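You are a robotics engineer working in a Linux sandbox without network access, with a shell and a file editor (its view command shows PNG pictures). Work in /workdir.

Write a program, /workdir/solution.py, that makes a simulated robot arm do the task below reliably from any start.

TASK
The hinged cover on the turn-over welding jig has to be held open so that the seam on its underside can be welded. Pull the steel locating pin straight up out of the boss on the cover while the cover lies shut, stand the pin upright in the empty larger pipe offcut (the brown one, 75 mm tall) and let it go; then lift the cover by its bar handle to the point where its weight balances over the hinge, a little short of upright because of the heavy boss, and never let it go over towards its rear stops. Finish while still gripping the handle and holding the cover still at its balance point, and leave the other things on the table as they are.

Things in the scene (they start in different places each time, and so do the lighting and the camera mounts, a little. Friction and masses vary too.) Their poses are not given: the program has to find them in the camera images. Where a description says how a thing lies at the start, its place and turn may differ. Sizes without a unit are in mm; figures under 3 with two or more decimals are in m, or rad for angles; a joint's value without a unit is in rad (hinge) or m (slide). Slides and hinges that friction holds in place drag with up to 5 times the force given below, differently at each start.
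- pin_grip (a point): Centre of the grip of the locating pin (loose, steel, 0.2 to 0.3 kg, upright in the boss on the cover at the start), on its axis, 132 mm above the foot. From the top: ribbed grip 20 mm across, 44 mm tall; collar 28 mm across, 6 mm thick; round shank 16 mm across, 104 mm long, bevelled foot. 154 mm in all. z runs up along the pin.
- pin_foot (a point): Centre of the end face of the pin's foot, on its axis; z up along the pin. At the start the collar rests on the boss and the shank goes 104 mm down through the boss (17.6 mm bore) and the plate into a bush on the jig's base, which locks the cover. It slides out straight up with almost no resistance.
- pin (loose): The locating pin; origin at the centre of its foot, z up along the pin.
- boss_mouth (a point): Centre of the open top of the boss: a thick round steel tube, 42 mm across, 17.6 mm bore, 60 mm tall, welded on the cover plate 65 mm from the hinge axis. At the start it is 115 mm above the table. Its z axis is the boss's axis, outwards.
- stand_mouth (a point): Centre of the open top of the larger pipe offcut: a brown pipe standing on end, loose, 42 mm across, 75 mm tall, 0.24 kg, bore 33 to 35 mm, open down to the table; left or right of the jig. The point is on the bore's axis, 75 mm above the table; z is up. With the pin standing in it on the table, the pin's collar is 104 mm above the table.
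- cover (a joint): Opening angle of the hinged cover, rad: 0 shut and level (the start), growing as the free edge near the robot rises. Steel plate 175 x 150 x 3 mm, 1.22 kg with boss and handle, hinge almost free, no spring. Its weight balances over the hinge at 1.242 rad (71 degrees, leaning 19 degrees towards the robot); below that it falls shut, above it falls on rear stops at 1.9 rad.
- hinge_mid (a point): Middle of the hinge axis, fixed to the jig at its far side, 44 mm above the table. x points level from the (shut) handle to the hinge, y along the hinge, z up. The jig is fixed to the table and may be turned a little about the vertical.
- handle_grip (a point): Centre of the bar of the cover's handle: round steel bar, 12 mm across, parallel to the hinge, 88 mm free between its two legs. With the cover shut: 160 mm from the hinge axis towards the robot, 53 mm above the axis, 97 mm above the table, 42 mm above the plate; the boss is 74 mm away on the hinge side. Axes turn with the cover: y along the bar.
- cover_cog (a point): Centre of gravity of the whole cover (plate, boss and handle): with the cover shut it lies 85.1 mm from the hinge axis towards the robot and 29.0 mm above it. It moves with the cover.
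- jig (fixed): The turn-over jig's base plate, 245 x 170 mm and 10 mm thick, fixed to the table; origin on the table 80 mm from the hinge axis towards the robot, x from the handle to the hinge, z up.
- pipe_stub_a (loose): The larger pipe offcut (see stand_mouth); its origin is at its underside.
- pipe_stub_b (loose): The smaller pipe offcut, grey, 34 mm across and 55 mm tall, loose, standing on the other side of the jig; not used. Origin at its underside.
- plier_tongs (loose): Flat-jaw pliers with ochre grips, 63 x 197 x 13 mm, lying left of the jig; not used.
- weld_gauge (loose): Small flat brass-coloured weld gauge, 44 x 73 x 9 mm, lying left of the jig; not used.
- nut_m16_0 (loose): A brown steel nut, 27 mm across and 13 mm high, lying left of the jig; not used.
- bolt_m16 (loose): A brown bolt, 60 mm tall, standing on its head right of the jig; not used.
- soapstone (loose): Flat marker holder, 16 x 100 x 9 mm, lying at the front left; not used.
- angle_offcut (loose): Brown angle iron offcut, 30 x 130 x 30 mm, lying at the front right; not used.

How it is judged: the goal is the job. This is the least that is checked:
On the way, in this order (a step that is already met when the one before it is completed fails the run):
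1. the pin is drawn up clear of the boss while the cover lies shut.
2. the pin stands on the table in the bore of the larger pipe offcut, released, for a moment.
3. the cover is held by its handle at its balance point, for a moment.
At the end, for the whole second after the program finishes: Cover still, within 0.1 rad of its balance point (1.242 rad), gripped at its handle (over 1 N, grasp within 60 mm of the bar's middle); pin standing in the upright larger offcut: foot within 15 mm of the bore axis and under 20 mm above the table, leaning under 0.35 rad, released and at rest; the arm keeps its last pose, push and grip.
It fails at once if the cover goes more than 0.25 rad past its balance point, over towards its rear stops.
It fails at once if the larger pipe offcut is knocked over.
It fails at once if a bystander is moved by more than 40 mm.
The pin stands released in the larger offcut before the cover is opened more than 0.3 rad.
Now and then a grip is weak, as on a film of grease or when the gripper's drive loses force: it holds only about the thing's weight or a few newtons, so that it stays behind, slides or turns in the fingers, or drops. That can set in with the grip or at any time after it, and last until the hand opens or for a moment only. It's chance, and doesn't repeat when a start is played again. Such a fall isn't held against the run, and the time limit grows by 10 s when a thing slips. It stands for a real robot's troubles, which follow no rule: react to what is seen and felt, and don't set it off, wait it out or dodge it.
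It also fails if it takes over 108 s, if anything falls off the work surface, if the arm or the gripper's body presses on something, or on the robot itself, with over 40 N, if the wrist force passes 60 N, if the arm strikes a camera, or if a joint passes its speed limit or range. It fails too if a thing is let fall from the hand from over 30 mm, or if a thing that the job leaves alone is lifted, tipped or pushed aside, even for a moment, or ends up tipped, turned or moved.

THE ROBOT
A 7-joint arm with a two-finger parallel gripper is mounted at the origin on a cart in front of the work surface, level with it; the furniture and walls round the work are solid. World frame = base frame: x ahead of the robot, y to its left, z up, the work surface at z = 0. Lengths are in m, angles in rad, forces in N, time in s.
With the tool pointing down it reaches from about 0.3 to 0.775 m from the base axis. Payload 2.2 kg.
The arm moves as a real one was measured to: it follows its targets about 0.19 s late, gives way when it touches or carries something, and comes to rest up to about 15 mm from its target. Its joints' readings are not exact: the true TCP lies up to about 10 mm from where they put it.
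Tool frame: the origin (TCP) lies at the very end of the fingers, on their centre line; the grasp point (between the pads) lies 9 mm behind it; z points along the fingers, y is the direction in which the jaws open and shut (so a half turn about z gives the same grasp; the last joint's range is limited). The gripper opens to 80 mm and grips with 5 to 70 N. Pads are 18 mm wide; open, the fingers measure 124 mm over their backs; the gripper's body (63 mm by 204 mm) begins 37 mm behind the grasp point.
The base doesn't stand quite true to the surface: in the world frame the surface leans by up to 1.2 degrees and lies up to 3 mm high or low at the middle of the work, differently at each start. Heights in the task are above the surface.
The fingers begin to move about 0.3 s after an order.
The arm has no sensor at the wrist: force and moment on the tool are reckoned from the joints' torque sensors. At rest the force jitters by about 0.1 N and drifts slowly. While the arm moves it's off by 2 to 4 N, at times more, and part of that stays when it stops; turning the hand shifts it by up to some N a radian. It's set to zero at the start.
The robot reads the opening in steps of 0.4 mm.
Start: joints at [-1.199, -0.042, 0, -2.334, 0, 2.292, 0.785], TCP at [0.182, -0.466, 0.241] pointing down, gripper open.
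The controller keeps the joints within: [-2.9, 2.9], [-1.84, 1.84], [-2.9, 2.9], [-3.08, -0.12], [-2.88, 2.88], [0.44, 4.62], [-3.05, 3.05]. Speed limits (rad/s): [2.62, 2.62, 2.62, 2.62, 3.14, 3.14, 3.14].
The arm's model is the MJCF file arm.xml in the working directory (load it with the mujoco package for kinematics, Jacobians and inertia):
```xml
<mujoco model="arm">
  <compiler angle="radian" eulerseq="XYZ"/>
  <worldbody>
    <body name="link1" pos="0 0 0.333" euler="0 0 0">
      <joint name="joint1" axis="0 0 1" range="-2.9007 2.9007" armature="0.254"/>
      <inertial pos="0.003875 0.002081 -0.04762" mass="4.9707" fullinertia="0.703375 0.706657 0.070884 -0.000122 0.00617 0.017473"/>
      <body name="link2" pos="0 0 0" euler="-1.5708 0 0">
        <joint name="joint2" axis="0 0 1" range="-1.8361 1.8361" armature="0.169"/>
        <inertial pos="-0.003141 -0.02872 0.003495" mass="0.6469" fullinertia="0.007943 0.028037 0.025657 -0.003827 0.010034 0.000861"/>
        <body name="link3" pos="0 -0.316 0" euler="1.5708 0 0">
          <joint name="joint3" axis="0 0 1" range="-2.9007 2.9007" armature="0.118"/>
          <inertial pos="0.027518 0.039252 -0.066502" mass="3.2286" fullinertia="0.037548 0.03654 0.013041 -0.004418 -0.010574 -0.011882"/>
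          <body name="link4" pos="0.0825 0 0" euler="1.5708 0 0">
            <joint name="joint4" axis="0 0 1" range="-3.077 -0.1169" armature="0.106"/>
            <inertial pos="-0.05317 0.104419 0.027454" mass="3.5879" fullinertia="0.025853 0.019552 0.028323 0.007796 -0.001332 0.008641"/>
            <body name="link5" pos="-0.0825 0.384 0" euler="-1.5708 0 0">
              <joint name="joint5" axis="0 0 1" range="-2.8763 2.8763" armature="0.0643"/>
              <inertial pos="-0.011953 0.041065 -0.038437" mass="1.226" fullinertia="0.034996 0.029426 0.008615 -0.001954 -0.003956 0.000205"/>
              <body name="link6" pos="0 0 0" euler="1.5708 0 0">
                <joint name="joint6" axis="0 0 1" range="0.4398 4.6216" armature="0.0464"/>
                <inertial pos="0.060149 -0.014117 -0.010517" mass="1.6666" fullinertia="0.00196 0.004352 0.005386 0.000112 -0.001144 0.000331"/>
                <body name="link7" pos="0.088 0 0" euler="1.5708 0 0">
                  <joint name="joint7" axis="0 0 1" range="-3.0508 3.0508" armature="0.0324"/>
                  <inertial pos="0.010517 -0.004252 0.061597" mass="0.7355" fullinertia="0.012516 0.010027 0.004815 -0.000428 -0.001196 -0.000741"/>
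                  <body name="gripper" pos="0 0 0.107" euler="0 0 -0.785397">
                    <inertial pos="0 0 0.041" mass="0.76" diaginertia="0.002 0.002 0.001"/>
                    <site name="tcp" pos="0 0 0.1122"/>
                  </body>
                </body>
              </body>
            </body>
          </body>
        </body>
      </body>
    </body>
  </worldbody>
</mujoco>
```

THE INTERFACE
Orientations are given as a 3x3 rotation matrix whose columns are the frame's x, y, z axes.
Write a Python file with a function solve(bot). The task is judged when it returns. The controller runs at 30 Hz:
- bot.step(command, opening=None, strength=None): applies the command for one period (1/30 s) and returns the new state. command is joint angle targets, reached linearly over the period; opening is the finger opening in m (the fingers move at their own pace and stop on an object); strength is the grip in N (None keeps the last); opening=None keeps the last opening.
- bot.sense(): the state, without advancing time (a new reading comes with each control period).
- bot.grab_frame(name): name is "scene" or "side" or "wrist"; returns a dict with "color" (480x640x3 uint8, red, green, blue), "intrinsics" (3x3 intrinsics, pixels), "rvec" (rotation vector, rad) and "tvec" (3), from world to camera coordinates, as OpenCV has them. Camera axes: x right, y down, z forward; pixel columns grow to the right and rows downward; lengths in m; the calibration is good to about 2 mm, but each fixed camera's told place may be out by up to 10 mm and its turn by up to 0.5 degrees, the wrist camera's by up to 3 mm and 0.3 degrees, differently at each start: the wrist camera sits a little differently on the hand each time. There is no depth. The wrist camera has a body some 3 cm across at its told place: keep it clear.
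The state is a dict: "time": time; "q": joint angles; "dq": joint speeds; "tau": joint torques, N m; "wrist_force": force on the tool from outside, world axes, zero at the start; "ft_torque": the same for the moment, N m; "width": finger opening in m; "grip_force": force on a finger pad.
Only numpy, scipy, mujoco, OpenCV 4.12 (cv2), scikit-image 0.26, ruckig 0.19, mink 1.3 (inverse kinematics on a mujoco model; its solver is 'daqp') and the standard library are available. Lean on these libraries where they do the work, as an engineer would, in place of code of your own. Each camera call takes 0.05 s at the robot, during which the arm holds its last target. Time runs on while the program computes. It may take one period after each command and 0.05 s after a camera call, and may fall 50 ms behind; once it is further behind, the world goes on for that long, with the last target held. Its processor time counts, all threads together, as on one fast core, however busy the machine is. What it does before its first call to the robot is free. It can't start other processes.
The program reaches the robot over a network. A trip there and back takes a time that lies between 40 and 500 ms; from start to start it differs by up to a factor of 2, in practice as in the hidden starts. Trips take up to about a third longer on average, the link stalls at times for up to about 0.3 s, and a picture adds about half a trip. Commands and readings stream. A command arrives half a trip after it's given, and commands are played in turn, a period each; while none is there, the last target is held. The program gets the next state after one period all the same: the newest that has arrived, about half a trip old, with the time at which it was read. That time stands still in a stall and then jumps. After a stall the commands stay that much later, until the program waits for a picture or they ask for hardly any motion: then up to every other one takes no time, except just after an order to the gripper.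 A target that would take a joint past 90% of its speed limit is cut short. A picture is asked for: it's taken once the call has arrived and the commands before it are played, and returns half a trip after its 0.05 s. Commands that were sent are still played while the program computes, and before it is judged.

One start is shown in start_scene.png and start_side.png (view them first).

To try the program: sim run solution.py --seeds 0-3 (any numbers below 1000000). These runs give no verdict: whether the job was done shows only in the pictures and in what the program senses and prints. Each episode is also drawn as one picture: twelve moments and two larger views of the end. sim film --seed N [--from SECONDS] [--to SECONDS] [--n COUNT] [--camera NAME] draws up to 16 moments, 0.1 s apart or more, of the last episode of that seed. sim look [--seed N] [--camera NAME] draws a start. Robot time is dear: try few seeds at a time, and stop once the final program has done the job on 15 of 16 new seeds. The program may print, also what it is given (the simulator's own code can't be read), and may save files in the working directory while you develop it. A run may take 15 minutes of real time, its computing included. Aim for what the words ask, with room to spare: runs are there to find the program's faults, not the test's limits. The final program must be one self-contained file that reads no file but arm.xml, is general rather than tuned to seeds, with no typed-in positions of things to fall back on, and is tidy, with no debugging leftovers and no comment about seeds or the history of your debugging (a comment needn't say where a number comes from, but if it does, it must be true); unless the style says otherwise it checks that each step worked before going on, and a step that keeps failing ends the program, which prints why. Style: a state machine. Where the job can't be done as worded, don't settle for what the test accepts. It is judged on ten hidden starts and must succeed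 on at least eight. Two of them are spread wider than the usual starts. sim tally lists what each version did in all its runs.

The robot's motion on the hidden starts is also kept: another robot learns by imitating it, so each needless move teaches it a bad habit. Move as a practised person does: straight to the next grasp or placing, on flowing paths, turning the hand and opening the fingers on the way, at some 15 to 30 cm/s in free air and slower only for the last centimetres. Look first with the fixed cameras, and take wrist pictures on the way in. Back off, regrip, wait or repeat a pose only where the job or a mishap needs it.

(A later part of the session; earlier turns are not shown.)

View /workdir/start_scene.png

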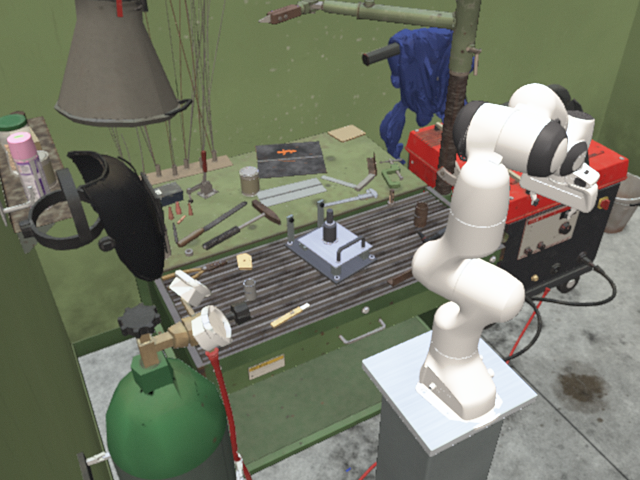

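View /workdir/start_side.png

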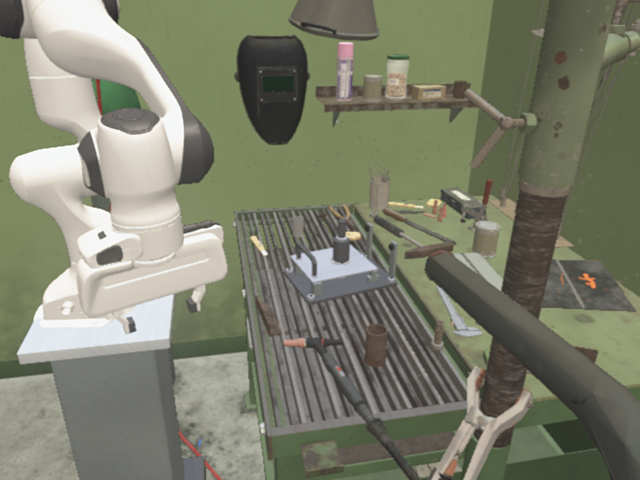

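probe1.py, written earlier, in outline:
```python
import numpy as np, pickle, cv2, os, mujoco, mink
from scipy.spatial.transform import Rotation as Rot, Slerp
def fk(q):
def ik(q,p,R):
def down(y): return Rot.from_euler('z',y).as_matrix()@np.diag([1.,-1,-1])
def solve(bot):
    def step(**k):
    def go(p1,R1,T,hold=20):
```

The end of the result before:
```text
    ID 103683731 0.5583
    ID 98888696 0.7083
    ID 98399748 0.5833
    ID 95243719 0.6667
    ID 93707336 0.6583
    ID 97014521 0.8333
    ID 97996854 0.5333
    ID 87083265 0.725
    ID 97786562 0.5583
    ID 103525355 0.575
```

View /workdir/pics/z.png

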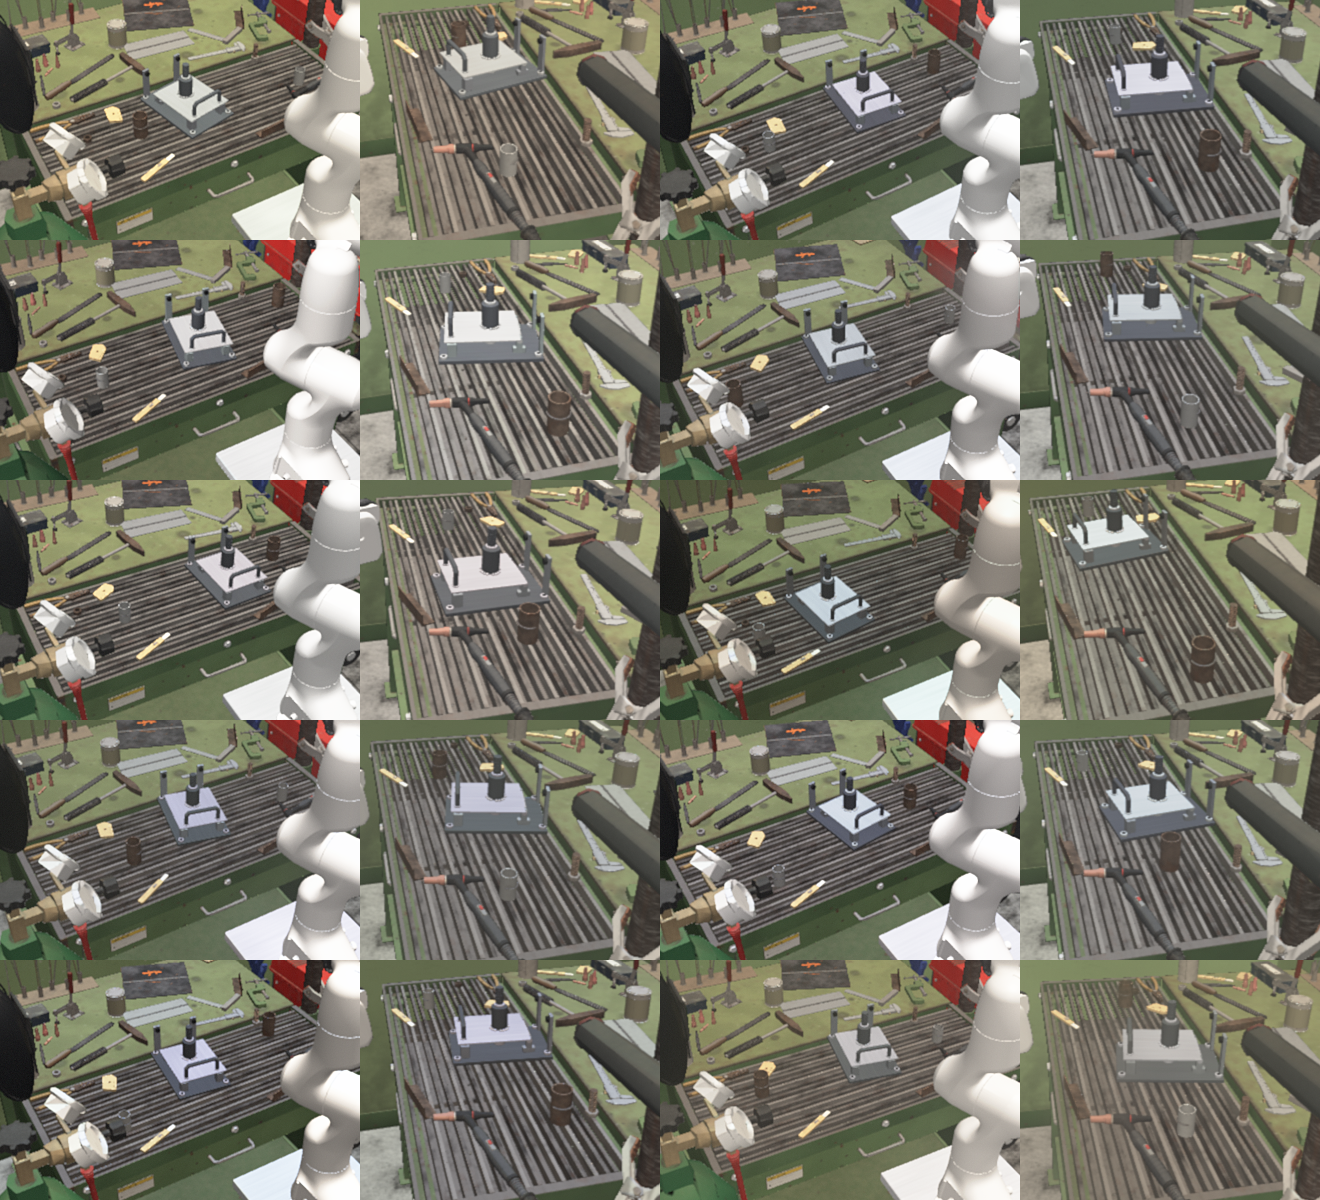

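```bash
cd /workdir; cat > t4.py <<'E'
from probe1 import *
from scipy.optimize import least_squares
log,pics=pickle.load(open('data/p1.pkl','rb'))
np.set_printoptions(precision=4,suppress=True,linewidth=170)
def ray(f,u,v):
    R=cv2.Rodrigues(np.array(f['rvec']))[0];c=-R.T@f['tvec'];d=R.T@np.linalg.solve(f['intrinsics'],[u,v,1]);return c,d/np.linalg.norm(d)
def tri(*rs):
    A=sum(np.eye(3)-np.outer(d,d) for c,d in rs);b=sum((np.eye(3)-np.outer(d,d))@c for c,d in rs);return np.linalg.solve(A,b)
def hit(r,z): return r[0]+r[1]*(z-r[0][2])/r[1][2]
P=[p[0] for p in pics]
pin=tri(ray(P[3],332,110),ray(P[5],125,168),ray(P[8],397,355))
fl=tri(ray(P[8],168,120),ray(P[5],366,298),ray(P[3],213,287)); rl=tri(ray(P[8],503,108),ray(P[5],59,227)); fr_=tri(ray(P[8],193,364),ray(P[3],469,269))
rr=hit(ray(P[8],483,358),rl[2])
y=np.arctan2(*(rl-fl)[1::-1]);R=Rot.from_euler('z',y).as_matrix();print(y)
L=lambda p:R.T@(p-pin)+[-.065,0,.165]
for p in (fl,rl,fr_,rr):print(L(p))
fx=pickle.load(open('data/fix_0.pkl','rb'))
print('base',L(hit(ray(P[8],163,95),pin[2]-.155)),L(hit(ray(P[8],574,79),pin[2]-.155)))
print('post',L(tri(ray(P[8],616,396),ray(fx['side'],250+922/6,210+(945-660)/6))))
cv2.imwrite('pics/z.png',np.vstack([cv2.resize(P[i]['color'],None,fx=2,fy=2) for i in (8,9)])[...,::-1])
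E
python t4.py
```

View /workdir/pics/z.png

```text
-0.24274579122533416
[-0.1721  0.0737  0.0576]
[-0.0014  0.0737  0.061 ]
[-0.1769 -0.0764  0.0511]
[-0.0008 -0.0715  0.061 ]
base [-0.1861  0.0828  0.01  ] [0.0546 0.0822 0.01  ]
post [ 0.0472 -0.0642  0.1065]
```

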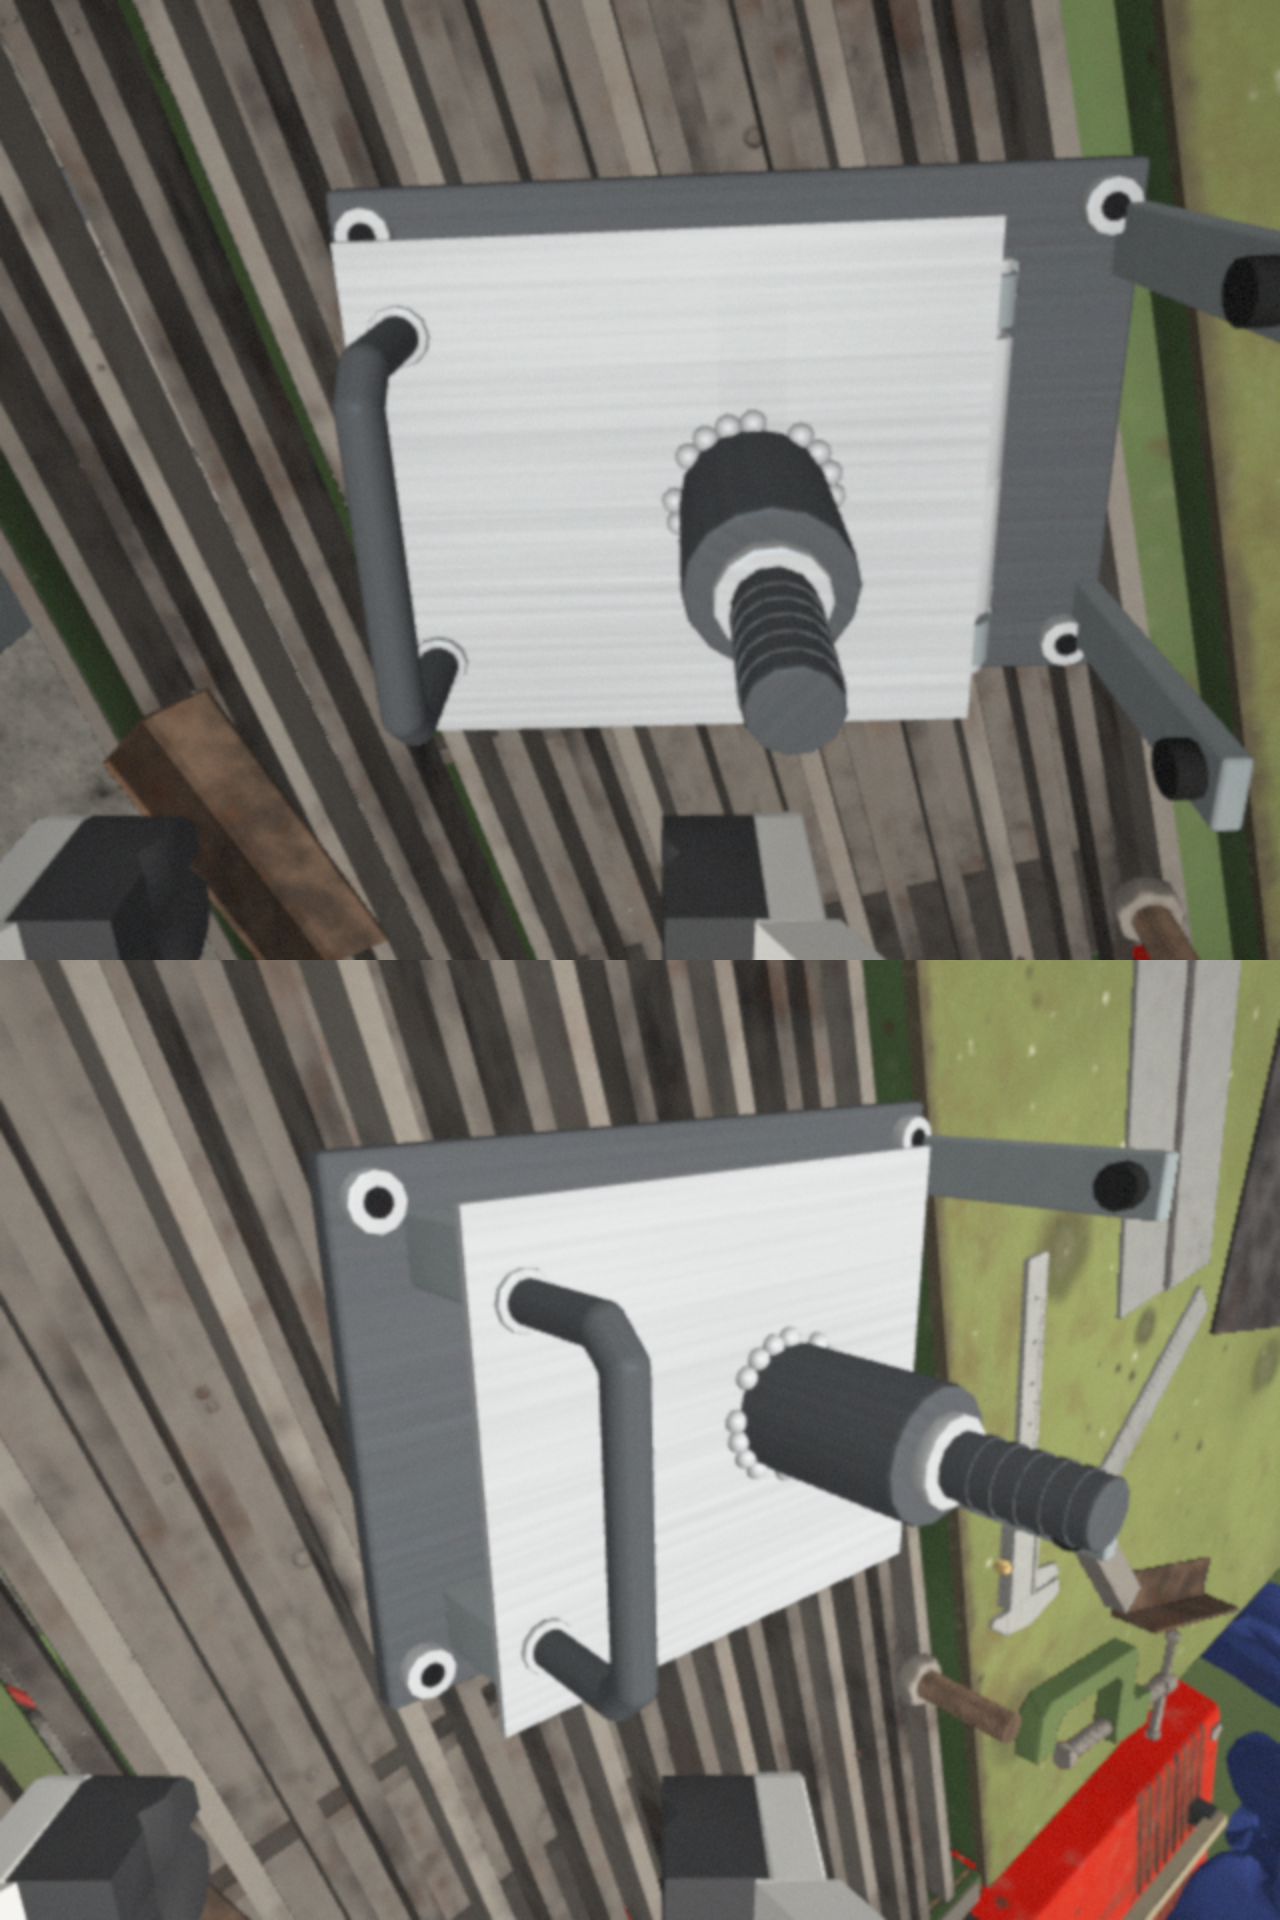

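```bash
cd /workdir; cat > part_head.py <<'E'
"""Unpin the welding jig's cover, stand the pin in the brown pipe, hold the cover balanced.

The fixed cameras give rough places, a wrist picture on the way in gives exact ones, and
a state machine (class Job) does the steps and checks each of them.
"""
from collections import deque

import cv2
import mink
import mujoco
import numpy as np
from scipy.interpolate import BSpline
from scipy.ndimage import uniform_filter1d
from scipy.optimize import least_squares
from scipy.spatial.transform import Rotation, Slerp

cv2.setNumThreads(1)

DT = 1 / 30
X, Y, Z = np.eye(3)

# The jig's frame lies on the table under the middle of the hinge, x from handle to hinge.
HINGE = np.array([0.0, 0.0, 0.044])
HANDLE = np.array([-0.160, 0.0, 0.097])
BOSS_MOUTH = np.array([-0.065, 0.0, 0.115])
PLATE_MIDDLE = np.array([-0.0875, 0.0, 0.055])
PLATE_HALF = (0.0875, 0.075)
BOSS_RADIUS, BOSS_HEIGHT, BAR_RADIUS = 0.021, 0.060, 0.006
BALANCE = 1.242

# Lengths along the pin count from its foot.
SHANK_LENGTH, COLLAR_TOP, PIN_LENGTH = 0.104, 0.110, 0.154
SHANK_RADIUS, COLLAR_RADIUS, GRIP_RADIUS = 0.008, 0.014, 0.010
SEATED_FOOT = BOSS_MOUTH - SHANK_LENGTH * Z
PIPE_HEIGHT, PIPE_RADIUS, PIPE_BORE_RADIUS = 0.075, 0.021, 0.017

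# The part of the table that is searched.
TABLE_X, TABLE_Y = (0.34, 0.76), (-0.50, 0.50)


def turn(axis, angle):
    return Rotation.from_rotvec(np.asarray(axis) * angle).as_matrix()


def unit(v):
    return v / np.maximum(np.linalg.norm(v, axis=-1, keepdims=True), 1e-12)


def smoothstep(u):
    u = np.clip(u, 0, 1)
    return u * u * (3 - 2 * u)


class Frame:
    """A place p and an orientation R; calling it takes local points to the world."""

    def __init__(self, p, R):
        self.p, self.R = np.array(p, float), np.array(R, float)

    def __call__(self, points):
        return self.p + np.asarray(points) @ self.R.T

    def local(self, points):
        return (points - self.p) @ self.R


E
cat > part_vision.py <<'E'
# ---------------------------------------------------------------------------- vision

class View:
    """One picture with its calibration."""

    def __init__(self, frame):
        self.K = np.asarray(frame["intrinsics"], float)
        R = cv2.Rodrigues(np.asarray(frame["rvec"], float))[0]
        self.eye = -R.T @ np.ravel(frame["tvec"])
        self.camera = Frame(self.eye, R.T)
        self.color = cv2.GaussianBlur(frame["color"].astype(np.float32), (0, 0), 0.7)
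        self.gray = cv2.cvtColor(self.color, cv2.COLOR_RGB2GRAY)

    def brownness(self):
        red, green, blue = cv2.split(self.color)
        return np.minimum(red - green, 0.6 * (red - blue)) / (self.gray + 20)

    def project(self, points):
        h = self.camera.local(points) @ self.K.T
        return h[..., :2] / np.maximum(h[..., 2:], 1e-3)

    def onto_level(self, points, z):
        """Where the lines of sight through the points meet the level z."""
        rays = points - self.eye
        return self.eye + rays * (z - self.eye[2]) / rays[..., 2:]


def sample(image, pixels):
    pixels = pixels.astype(np.float32)
    return cv2.remap(image, pixels[..., 0], pixels[..., 1], cv2.INTER_LINEAR,
                     borderMode=cv2.BORDER_REPLICATE)


class Grid:
    """A level grid of candidate places."""

    def __init__(self, middle, half, cell):
        self.middle, self.cell = np.array(middle, float), cell
        self.count = np.round(np.broadcast_to(half, 2) / cell).astype(int)

    @classmethod
    def over_table(cls, z, cell):
        return cls([np.mean(TABLE_X), np.mean(TABLE_Y), z],
                   [np.ptp(TABLE_X) / 2, np.ptp(TABLE_Y) / 2], cell)

    def points(self, border=0):
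        nx, ny = self.count + border
        rows, cols = np.mgrid[-ny:ny + 1, -nx:nx + 1]
        return self.middle + self.cell * np.dstack([cols, rows, 0 * rows])

    def best(self, score):
        return self.points()[np.unravel_index(score.argmax(), score.shape)]

    def match(self, view, image, models, half, background):
        """For each model, how well it explains the image at every place of the grid.

        A model is a list of convex solids (corner points, shade), painted in turn.
        """
        n = int(half / self.cell)
        level = sample(image, view.project(self.points(n)))
        scores = []
        for model in models:
            template = np.full((2 * n + 1, 2 * n + 1), background, np.float32)
            for corners, shade in model:
                seen = view.onto_level(self.middle + corners, self.middle[2]) - self.middle
                hull = cv2.convexHull(np.round(16 * (seen[:, :2] / self.cell + n)).astype(np.int32))
                cv2.fillConvexPoly(template, hull, shade, shift=4)
            scores.append(cv2.matchTemplate(level, template, cv2.TM_CCOEFF_NORMED))
        return np.array(scores)


def widen(score, cells):
    """Lets a score count for its neighbours too, to allow for a camera's error."""
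    kernel = cv2.getStructuringElement(cv2.MORPH_ELLIPSE, (2 * cells + 1,) * 2)
    return 0.7 * cv2.dilate(score, kernel) + 0.3 * score


def ring(centre, radius, n=16):
    a = np.arange(n) * 2 * np.pi / n
    return centre + radius * np.c_[np.cos(a), np.sin(a), np.zeros(n)]


def column(top, radius, height):
    return np.vstack([ring(top, radius), ring(top - height * Z, radius)])


def plate_corners():
    a, b = PLATE_HALF
    return PLATE_MIDDLE + np.array([[a, b, 0], [-a, b, 0], [-a, -b, 0], [a, -b, 0]])


# An outline has one row per edge point: place, direction (anticlockwise round the face as
# it is seen), and contrast: 1 for a face lighter than its ground, -1 darker, 0 either.

def line_edge(a, b, n, contrast):
    return np.c_[np.linspace(a, b, n + 2)[1:-1], np.tile([*unit(b - a), contrast], (n, 1))]


def ring_edge(centre, radius, n, contrast):
    spokes = ring(0, 1, n)
    return np.c_[centre + radius * spokes, np.cross(Z, spokes), np.full(n, contrast)]


def rod_edges(a, b, radius, eye, n, contrast):
    axis = unit(b - a)
    sight = (eye - a) - axis * ((eye - a) @ axis)
    sine = radius / np.linalg.norm(sight)
    front = radius * sine * unit(sight)
    side = radius * np.sqrt(1 - sine ** 2) * np.cross(axis, unit(sight))
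    return np.vstack([line_edge(a + front + side, b + front + side, n, contrast),
                      line_edge(b + front - side, a + front - side, n, contrast)])


def fit_outline(view, image, outline, guess, spread, reaches):
    """Moves the frame `guess` until its outline lies on the image's edges.

    `spread` is the expected error of the guess (3 shifts, 3 turns), `reaches` the search
    width in pixels of each round. Returns the frame and the share of the outline found.
    """
    points, tangents, contrast = outline[:, :3], outline[:, 3:6], outline[:, 6:]

    def moved(x):
        x = x * spread
        return Frame(guess(x[:3]), guess.R @ cv2.Rodrigues(x[3:])[0])

    x = np.zeros(6)
    for reach in reaches:
        pixels = view.project(moved(x)(points))
        along = unit(view.project(moved(x)(points + 1e-3 * tangents)) - pixels)
        outward = np.c_[-along[:, 1], along[:, 0]]
        steps = np.arange(-reach, reach + 0.1, 0.25)
        probes = pixels[:, None] + steps[:, None] * outward[:, None]
        fall = sample(image, probes - outward[:, None]) - sample(image, probes + outward[:, None])
        fall = uniform_filter1d(fall, 5, axis=1)
        strength = np.where(contrast == 0, np.abs(fall), fall * contrast)
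        peak = (strength * (1 - 0.4 * (steps / reach) ** 2)).argmax(axis=1)
        rows = np.arange(len(peak))
        edges = probes[rows, peak]
        inside = ((edges > 2) & (edges < np.array(image.shape[::-1]) - 3)).all(axis=1)
        found = inside & (strength[rows, peak] > 3) & (np.abs(steps[peak]) < reach)

        def misses(x):
            return found * ((view.project(moved(x)(points)) - edges) * outward).sum(axis=1)

        def cost(x):
            miss = misses(x)
            return np.r_[miss / np.sqrt(1 + (3 * miss / reach) ** 2), x]

        x = least_squares(cost, x, method="lm", xtol=1e-3, ftol=1e-3, max_nfev=60).x
    return moved(x), np.mean(found & (np.abs(misses(x)) < 1.2))


def jig_solids(yaw):
    """The shut cover as shaded solids about the middle of its plate."""
    leg_tops = [HANDLE + 0.05 * s * Y + BAR_RADIUS * Z for s in (-1, 1)]
    solids = [(plate_corners(), 1.0), (column(BOSS_MOUTH, BOSS_RADIUS, BOSS_HEIGHT), 0.0),
              (np.vstack([column(top, BAR_RADIUS, 2 * BAR_RADIUS) for top in leg_tops]), 0.1)]
    solids += [(column(top, BAR_RADIUS, top[2] - PLATE_MIDDLE[2]), 0.1) for top in leg_tops]
    return [((corners - PLATE_MIDDLE) @ turn(Z, yaw).T, shade) for corners, shade in solids]


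def search_jig(views, grid, yaws, slack):
    models = [jig_solids(yaw) for yaw in yaws]
    score = np.mean([[widen(s, slack) for s in grid.match(v, v.gray, models, 0.135, 0.25)]
                     for v in views], axis=0)
    k = score.max(axis=(1, 2)).argmax()
    R = turn(Z, yaws[k])
    return Frame(grid.best(score[k]) - R @ PLATE_MIDDLE, R), score.max()


def find_jig(views):
    """The jig's rough frame from the fixed cameras, and how well it matches."""
    jig, _ = search_jig(views, Grid.over_table(PLATE_MIDDLE[2], 0.008), np.linspace(-0.6, 0.6, 7), 2)
    yaws = heading(jig.R) + np.linspace(-0.2, 0.2, 9)
    return search_jig(views, Grid(jig(PLATE_MIDDLE), 0.06, 0.004), yaws, 3)


def heading(R):
    return np.arctan2(R[1, 0], R[0, 0])


def refine_jig(view, rough):
    """The jig's exact frame from a wrist picture, and the share of its outline found."""
    yaws = heading(rough.R) + np.linspace(-0.16, 0.16, 9)
    jig, _ = search_jig([view], Grid(rough(PLATE_MIDDLE), 0.05, 0.0025), yaws, 0)
    eye, corners = jig.local(view.eye), plate_corners()
    sides = [line_edge(corners[i], corners[i + 1], 30, 1) for i in range(3)]
    hinge_ends = [line_edge(corners[3], corners[3] + 0.012 * Y, 4, 1),
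                  line_edge(corners[0] - 0.012 * Y, corners[0], 4, 1)]
    outline = np.vstack(sides + hinge_ends + [
        ring_edge(BOSS_MOUTH, BOSS_RADIUS, 30, 0),
        rod_edges(BOSS_MOUTH - 0.05 * Z, BOSS_MOUTH, BOSS_RADIUS, eye, 8, -1),
        rod_edges(HANDLE - 0.038 * Y, HANDLE + 0.038 * Y, BAR_RADIUS, eye, 12, -1)])
    outline[:, :3] -= PLATE_MIDDLE
    plate, share = fit_outline(view, view.gray, outline, Frame(jig(PLATE_MIDDLE), jig.R),
                               [0.01, 0.01, 0.008, 0.006, 0.006, 0.05], (14, 7, 3))
    return Frame(plate(-PLATE_MIDDLE), plate.R), share


def find_pipes(views, jig):
    """Places where the fixed cameras see the mouth of a brown pipe, the likeliest first."""
    grid = Grid.over_table(PIPE_HEIGHT, 0.005)
    mouths = grid.points()
    score = 0
    for view in views:
        brown = view.brownness()
        brown = brown - np.median(sample(brown, view.project(mouths * [1, 1, 0])))
        brown = cv2.GaussianBlur(np.clip(brown, 0, 0.08), (0, 0), 1.0)
        across = PIPE_RADIUS * unit(np.cross(mouths - view.eye, Z))
        top = view.project(mouths)
        sideways = view.project(mouths + across) - top
        down = view.project(mouths - PIPE_HEIGHT * Z) - top

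        def strip(offset):
            return np.array([sample(brown, top + offset * sideways + depth * down)
                             for depth in (0.0, 0.25, 0.5, 0.75, 1.0)])

        body = np.concatenate([strip(-0.6), strip(0), strip(0.6)])
        beside = np.concatenate([strip(-1.6), strip(1.6)])
        fit = body.mean(axis=0) - 0.5 * body.std(axis=0) - 0.7 * beside.mean(axis=0)
        score = score + widen(np.maximum(fit, 0), 3)
    score[np.abs(jig.local(mouths)[..., 1]) < PLATE_HALF[1] + PIPE_RADIUS] = 0
    places = []
    for _ in range(3):
        places.append(grid.best(score))
        print("   pipe", places[-1], score.max())  #DEV
        score[np.linalg.norm(mouths - places[-1], axis=-1) < 0.07] = 0
    return places


def refine_pipe(view, rough):
    """The pipe's mouth from a wrist picture, and the share of its rim found."""
    grid = Grid(rough, 0.045, 0.001)
    border = 30
    pixels = view.project(grid.points(border))
    red, brown = np.ascontiguousarray(view.color[..., 0]), view.brownness()
    level_brown = sample(brown, pixels)
    level_brown = np.clip(level_brown - np.median(level_brown), 0, 0.08) / 0.08
    level_red = np.log(sample(red, pixels) + 20)
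    radius = grid.cell * np.hypot(*np.mgrid[-border:border + 1, -border:border + 1])

    def band(image, inner, outer):
        kernel = ((radius >= inner) & (radius <= outer)).astype(np.float32)
        return cv2.matchTemplate(image, kernel / kernel.sum(), cv2.TM_CCORR)

    rim = (PIPE_BORE_RADIUS, PIPE_RADIUS)
    score = (band(level_brown, *rim) - 0.7 * band(level_brown, 0.023, 0.029)
             + band(level_red, *rim) - 0.5 * band(level_red, 0.013, 0.016)
             - 0.5 * band(level_red, 0.022, 0.025))
    outline = np.vstack([ring_edge(0, PIPE_RADIUS, 60, 0), ring_edge(0, PIPE_BORE_RADIUS, 20, -1)])
    mouth, share = fit_outline(view, red + 250 * brown, outline, Frame(grid.best(score), np.eye(3)),
                               [0.005, 0.005, 0.008, 1e-3, 1e-3, 1e-3], (4, 3))
    print("   rim", score.max(), share)  #DEV
    return mouth.p, share * (score.max() > 0.3)


E
cat part_head.py part_vision.py > vis.py; cat > t5.py <<'E'
from vis import *
import pickle,time
np.set_printoptions(precision=4,suppress=True,linewidth=170)
def draw(im,v,P,c=(255,0,0)):
    for p in v.project(P): cv2.circle(im,tuple(np.round(p).astype(int).tolist()),1,c,-1)
r=[]
for s in range(11):
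    f=pickle.load(open(f'data/fix_{s}.pkl','rb'));t=time.process_time();V=[View(f[n]) for n in('scene','side')]
    j,sc=find_jig(V);t1=time.process_time();pp=find_pipes(V,j);print(s,j.p,heading(j.R),sc,t1-t,time.process_time()-t1)
    if s==0:j0,p0=j,pp[0];continue
    for n,v in zip(('scene','side'),V): draw(f[n]['color'],v,j(np.vstack([plate_corners(),BOSS_MOUTH])));draw(f[n]['color'],v,ring(pp[0],.021,6),(0,255,0))
    r.append(np.hstack([f['scene']['color'][150:390,140:500],f['side']['color'][190:430,210:510]]))
cv2.imwrite('pics/z.png',np.hstack([np.vstack(r[:5]),np.vstack(r[5:])])[...,::-1])
log,pics=pickle.load(open('data/p1.pkl','rb'))
for i in (2,3,4,5,8,9):
    t=time.process_time();j,sh=refine_jig(View(pics[i][0]),j0);print(i,j(BOSS_MOUTH+.05*Z),j(HANDLE),Rotation.from_matrix(j.R).as_rotvec(),sh,time.process_time()-t)
t=time.process_time();print(refine_pipe(View(pics[6][0]),p0),time.process_time()-t)
E
python t5.py
```

View /workdir/pics/z.png

```text
   pipe [ 0.54  -0.335  0.075] 0.115169205
   pipe [ 0.715 -0.495  0.075] 0.06780015
   pipe [0.635 0.275 0.075] 0.046508107
0 [ 0.6428 -0.0496  0.    ] -0.25 0.82799584 0.03451891299999987 0.026492441000000033
   pipe [0.545 0.235 0.075] 0.11831021
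   pipe [ 0.75  -0.485  0.075] 0.07165415
   pipe [ 0.375 -0.185  0.075] 0.03934217
1 [0.6518 0.0694 0.    ] 0.19999999999999996 0.7824937 0.02533016999999993 0.01587892600000007
   pipe [ 0.615 -0.355  0.075] 0.10674521
   pipe [ 0.735 -0.47   0.075] 0.072941475
   pipe [ 0.56  -0.31   0.075] 0.05034391
2 [ 0.6278 -0.0254  0.    ] -0.2 0.8011073 0.025057039999999864 0.017190166000000007
   pipe [ 0.59  -0.285  0.075] 0.12021276
   pipe [ 0.74  -0.49   0.075] 0.06488249
   pipe [0.645 0.285 0.075] 0.030695844
3 [ 0.6214 -0.0916 -0.    ] 0.04999999999999998 0.79649377 0.021191238000000112 0.016028745999999927
   pipe [0.505 0.25  0.075] 0.12831604
   pipe [ 0.74  -0.495  0.075] 0.072275996
   pipe [0.645 0.275 0.075] 0.04886222
4 [ 0.6638 -0.0134  0.    ] -0.2 0.8523382 0.021974948999999855 0.015075026000000102
   pipe [ 0.635 -0.29   0.075] 0.12880503
   pipe [ 0.735 -0.485  0.075] 0.10036582
   pipe [0.63  0.295 0.075] 0.049479548
5 [0.6611 0.0353 0.    ] -0.09999999999999996 0.84357846 0.021107838000000045 0.015326785999999926
   pipe [ 0.62  -0.3    0.075] 0.14027026
   pipe [ 0.75  -0.48   0.075] 0.0749732
   pipe [ 0.68  -0.34   0.075] 0.03672889
6 [ 0.6614 -0.0124 -0.    ] -0.04999999999999998 0.83639944 0.02176447799999992 0.015641236000000003
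   pipe [0.53  0.41  0.075] 0.11346313
   pipe [ 0.715 -0.485  0.075] 0.07099028
   pipe [0.535 0.48  0.075] 0.05602829
7 [ 0.6405  0.0389 -0.    ] -0.15 0.82343787 0.020861087999999972 0.016175665999999866
   pipe [ 0.585 -0.41   0.075] 0.1255026
   pipe [ 0.74  -0.5    0.075] 0.061004397
   pipe [ 0.635 -0.46   0.075] 0.060689162
8 [ 0.5965  0.1251 -0.    ] 0.14999999999999994 0.8281074 0.021007318000000108 0.016132226999999943
   pipe [ 0.565 -0.225  0.075] 0.13471399
   pipe [ 0.735 -0.48   0.075] 0.06603033
   pipe [0.63  0.285 0.075] 0.046071753
9 [ 0.6565 -0.0029 -0.    ] 0.14999999999999994 0.8382142 0.02248567800000001 0.015382255999999872
   pipe [0.57  0.325 0.075] 0.07460307
   pipe [ 0.73  -0.49   0.075] 0.0743208
   pipe [0.635 0.295 0.075] 0.054783408
10 [ 0.6678 -0.0454  0.    ] -0.2 0.82126117 0.022028888999999996 0.015023184999999994
/workdir/vis.py:175: RuntimeWarning: invalid value encountered in sqrt
  side = radius * np.sqrt(1 - sine ** 2) * np.cross(axis, unit(sight))
Traceback (most recent call last):
  File "/workdir/t5.py", line 16, in <module>
    t=time.process_time();j,sh=refine_jig(View(pics[i][0]),j0);print(i,j(BOSS_MOUTH+.05*Z),j(HANDLE),Rotation.from_matrix(j.R).as_rotvec(),sh,time.process_time()-t)
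                               ~~~~~~~~~~^^^^^^^^^^^^^^^^^^^^^
  File "/workdir/vis.py", line 261, in refine_jig
    plate, share = fit_outline(view, view.gray, outline, Frame(jig(PLATE_MIDDLE), jig.R),
                   ~~~~~~~~~~~^^^^^^^^^^^^^^^^^^^^^^^^^^^^^^^^^^^^^^^^^^^^^^^^^^^^^^^^^^^
  File "/workdir/vis.py", line 215, in fit_outline
    x = least_squares(cost, x, method="lm", xtol=1e-3, ftol=1e-3, max_nfev=60).x
        ~~~~~~~~~~~~~^^^^^^^^^^^^^^^^^^^^^^^^^^^^^^^^^^^^^^^^^^^^^^^^^^^^^^^^^
ValueError: Residuals are not finite in the initial point.
```

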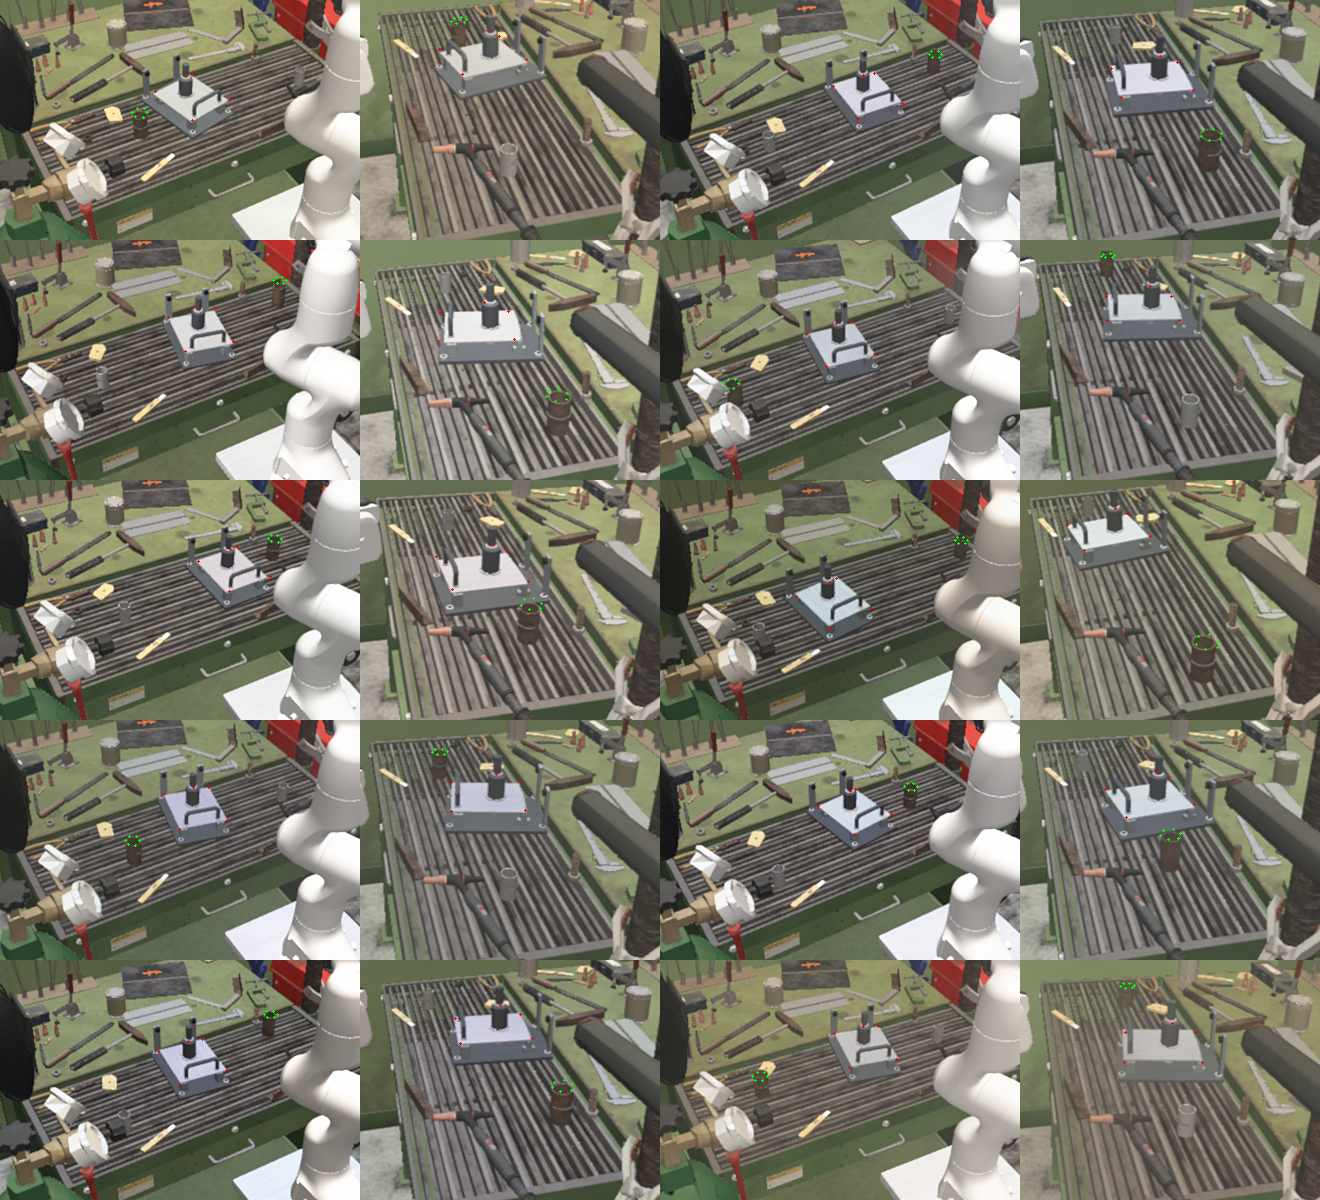

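```bash
cd /workdir; python - <<'E'
s=open('part_vision.py').read()
s=s.replace("sine = radius / np.linalg.norm(sight)","sine = radius / max(np.linalg.norm(sight), radius)")
s=s.replace("    places = []\n","    score[np.linalg.norm(mouths[..., :2], axis=-1) > REACH] = 0\n    places = []\n")
s=s.replace("""        self.color = cv2.GaussianBlur(frame["color"].astype(np.float32), (0, 0), 0.7)
""","""        color = cv2.GaussianBlur(frame["color"].astype(np.float32), (0, 0), 0.7)
        self.color = color
""").replace("        color = cv2.G","        self.color = cv2.G").replace("        self.color = color\n","")
open('part_vision.py','w').write(s)
s=open('part_head.py').read()
s=s.replace("TABLE_X, TABLE_Y = (0.34, 0.76), (-0.50, 0.50)","TABLE_X, TABLE_Y, REACH = (0.34, 0.76), (-0.50, 0.50), 0.79").replace("from scipy.interpolate import BSpline\n","")
open('part_head.py','w').write(s)
E
cat part_head.py part_vision.py > vis.py; python t5.py | tail -24
cat > t6.py <<'E'
from probe1 import *
from scipy.optimize import least_squares
np.set_printoptions(precision=3,suppress=True,linewidth=170)
log,pics=pickle.load(open('data/p1.pkl','rb'))
t=np.array([l[1]['time'] for l in log]);qc=np.array([l[0] for l in log]);q=np.array([l[1]['q'] for l in log]);dq=np.array([l[1]['dq'] for l in log])
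print([(round(l[1]['width'],4)) for l in log[322:400]])
D=mujoco.MjData(M)
Kq=np.diag([40,30,50,25,35,25,10.]);Dq=np.diag([4,6,5,5,3,2,1.]);Dx=np.diag([37,37,37,2,2,2.])
ddq=np.gradient(dq,axis=0)*30
for site in (0,1):
 for kx in (400,750):
  for dl in (.24,.27,.30,.33):
    qd=np.array([np.interp(t-dl,t,qc[:,j]) for j in range(7)]).T;B=[]
    for i in range(len(t)):
        D.qpos[:]=q[i];mujoco.mj_forward(M,D);J=np.zeros((6,7))
        mujoco.mj_jacSite(M,D,J[:3],J[3:],0) if site else mujoco.mj_jacBody(M,D,J[:3],J[3:],M.body('gripper').id)
        m=np.zeros(7);mujoco.mj_mulM(M,D,m,ddq[i].copy())
        B.append((Kq+J.T@np.diag([kx]*3+[15]*3)@J)@(qd[i]-q[i])-(Dq+J.T@Dx@J)@dq[i]-m)
    B=np.array(B);o=[]
    for j in (0,1,3,5,6):
        k=(abs(dq[:,j])>.03)&(t<16.3);A=np.c_[np.sign(dq[k,j]),dq[k,j],np.ones(k.sum())];x=np.linalg.lstsq(A,B[k,j])[0];o.append(np.r_[x,np.std(B[k,j]-A@x)].round(2))
    print(site,kx,dl,*o)
E
python t6.py
```

```text
   pipe [0.53  0.41  0.075] 0.11346313
   pipe [0.535 0.48  0.075] 0.05602829
   pipe [0.595 0.38  0.075] 0.03186942
7 [ 0.6405  0.0389 -0.    ] -0.15 0.82343787 0.023730059000000026 0.018820376999999944
   pipe [ 0.585 -0.41   0.075] 0.1255026
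   pipe [ 0.635 -0.46   0.075] 0.060689162
   pipe [ 0.365 -0.23   0.075] 0.03668098
8 [ 0.5965  0.1251 -0.    ] 0.14999999999999994 0.8281074 0.02322993800000006 0.018953628
   pipe [ 0.565 -0.225  0.075] 0.13471399
   pipe [0.63  0.285 0.075] 0.046071753
   pipe [ 0.545 -0.295  0.075] 0.034642514
9 [ 0.6565 -0.0029 -0.    ] 0.14999999999999994 0.8382142 0.023709559000000047 0.017265536999999886
   pipe [0.57  0.325 0.075] 0.07460307
   pipe [0.635 0.295 0.075] 0.054783408
   pipe [0.34  0.49  0.075] 0.031587064
10 [ 0.6678 -0.0454  0.    ] -0.2 0.82126117 0.02307282899999996 0.016111216000000095
2 [ 0.5886 -0.0418  0.1714] [ 0.4968 -0.0184  0.103 ] [ 0.0084 -0.0051 -0.2425] 0.5654761904761905 0.029857132000000064
3 [ 0.5886 -0.0406  0.1713] [ 0.4967 -0.0181  0.1028] [ 0.     -0.0061 -0.2406] 0.6190476190476191 0.020874467999999924
4 [ 0.5883 -0.0402  0.1713] [ 0.4965 -0.0176  0.1027] [ 0.0015 -0.0068 -0.2401] 0.6904761904761905 0.02041944799999995
5 [ 0.5904 -0.0391  0.1723] [ 0.4986 -0.0167  0.1036] [-0.0025 -0.0072 -0.2407] 0.5892857142857143 0.019749978000000112
8 [ 0.5903 -0.0436  0.1716] [ 0.4982 -0.0208  0.1034] [ 0.0005 -0.0022 -0.2423] 0.6785714285714286 0.019258387000000043
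9 [ 0.5883 -0.0373  0.1694] [ 0.4958 -0.0146  0.1017] [ 0.0029  0.0031 -0.2397] 0.8690476190476191 0.019467708000000084
   rim 1.0034671 0.7125
(array([ 0.545 , -0.3394,  0.0765]), np.float64(0.7125)) 0.015430835999999948
[0.0803, 0.0803, 0.0803, 0.0803, 0.0803, 0.0803, 0.0803, 0.0803, 0.0803, 0.0803, 0.0803, 0.0803, 0.0803, 0.0803, 0.0799, 0.0788, 0.0757, 0.0729, 0.0698, 0.0663, 0.0632, 0.0608, 0.0581, 0.0538, 0.0507, 0.0472, 0.0433, 0.0406, 0.0367, 0.0331, 0.0308, 0.0265, 0.0234, 0.0218, 0.0207, 0.0203, 0.0203, 0.0203, 0.0199, 0.0199, 0.0199, 0.0199, 0.0199, 0.0199, 0.0199, 0.0199, 0.0199, 0.0199, 0.0199, 0.0199, 0.0199, 0.0199, 0.0199, 0.0199, 0.0199, 0.0199, 0.0199, 0.0199, 0.0207, 0.0226, 0.0254, 0.0285, 0.0316, 0.0331, 0.0382, 0.0413, 0.0449, 0.0468, 0.0488, 0.0495, 0.0495, 0.0499, 0.0499, 0.0499, 0.0499, 0.0499, 0.0499, 0.0499]
0 400 0.24 [1.35 3.37 0.15 0.83] [ 1.3   1.13 -1.25  0.86] [0.92 0.82 1.08 0.16] [0.66 1.34 0.18 0.07] [ 0.27  0.71 -0.09  0.15]
0 400 0.27 [ 0.53  0.96 -0.15  0.93] [ 1.12 -0.3  -1.22  0.91] [0.79 0.09 1.01 0.19] [0.68 0.56 0.15 0.07] [ 0.33 -0.03 -0.02  0.13]
0 400 0.3 [-0.18 -1.67 -0.41  1.18] [ 0.96 -1.85 -1.18  1.01] [ 0.65 -0.67  0.95  0.39] [ 0.71 -0.24  0.12  0.11] [ 0.4  -0.79  0.04  0.3 ]
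0 400 0.33 [-0.76 -4.6  -0.62  1.42] [ 0.81 -3.48 -1.15  1.15] [ 0.51 -1.44  0.91  0.6 ] [ 0.74 -1.05  0.09  0.16] [ 0.49 -1.57  0.08  0.45]
0 750 0.24 [ 3.58 11.   -0.18  1.44] [ 2.38  5.11 -2.31  1.35] [1.91 0.69 2.1  0.94] [0.25 3.77 0.48 0.41] [ 0.27  0.71 -0.09  0.15]
0 750 0.27 [ 2.23  7.07 -0.45  0.97] [ 2.08  3.04 -2.24  1.1 ] [ 1.69 -0.15  1.98  0.6 ] [0.31 2.87 0.42 0.31] [ 0.33 -0.03 -0.02  0.13]
0 750 0.3 [ 1.03  2.79 -0.67  0.97] [ 1.8   0.8  -2.17  0.99] [ 1.47 -1.    1.86  0.4 ] [0.37 1.95 0.37 0.23] [ 0.4  -0.79  0.04  0.3 ]
0 750 0.33 [ 0.04 -1.94 -0.8   1.22] [ 1.54 -1.55 -2.11  1.04] [ 1.23 -1.85  1.78  0.5 ] [0.44 1.01 0.31 0.17] [ 0.49 -1.57  0.08  0.45]
1 400 0.24 [1.32 3.47 0.16 0.83] [ 1.2  -0.28 -1.3   0.88] [0.88 2.88 1.08 0.26] [0.54 4.26 0.38 0.33] [ 0.27  0.71 -0.09  0.15]
1 400 0.27 [ 0.5   1.06 -0.13  0.94] [ 1.03 -1.42 -1.26  0.92] [0.73 1.78 1.01 0.34] [0.6  2.92 0.31 0.21] [ 0.33 -0.03 -0.02  0.13]
1 400 0.3 [-0.21 -1.58 -0.39  1.19] [ 0.87 -2.65 -1.21  1.02] [0.58 0.62 0.96 0.53] [0.67 1.55 0.25 0.13] [ 0.4  -0.79  0.04  0.3 ]
1 400 0.33 [-0.79 -4.5  -0.59  1.43] [ 0.72 -3.95 -1.17  1.15] [ 0.43 -0.58  0.92  0.73] [0.75 0.17 0.19 0.14] [ 0.49 -1.57  0.08  0.45]
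1 750 0.24 [ 3.54 11.16 -0.17  1.41] [ 2.21  1.51 -2.42  1.5 ] [1.84 5.82 2.08 0.58] [-0.1  10.83  0.93  1.09] [ 0.27  0.71 -0.09  0.15]
1 750 0.27 [ 2.19  7.23 -0.43  0.96] [ 1.92 -0.   -2.33  1.22] [1.58 4.28 1.96 0.26] [0.03 8.88 0.8  0.88] [ 0.33 -0.03 -0.02  0.13]
1 750 0.3 [ 0.99  2.96 -0.64  0.98] [ 1.64 -1.64 -2.24  1.07] [1.33 2.68 1.85 0.37] [0.18 6.89 0.67 0.67] [ 0.4  -0.79  0.04  0.3 ]
1 750 0.33 [-0.   -1.77 -0.77  1.24] [ 1.38 -3.37 -2.16  1.06] [1.07 1.04 1.77 0.7 ] [0.32 4.88 0.55 0.48] [ 0.49 -1.57  0.08  0.45]
```

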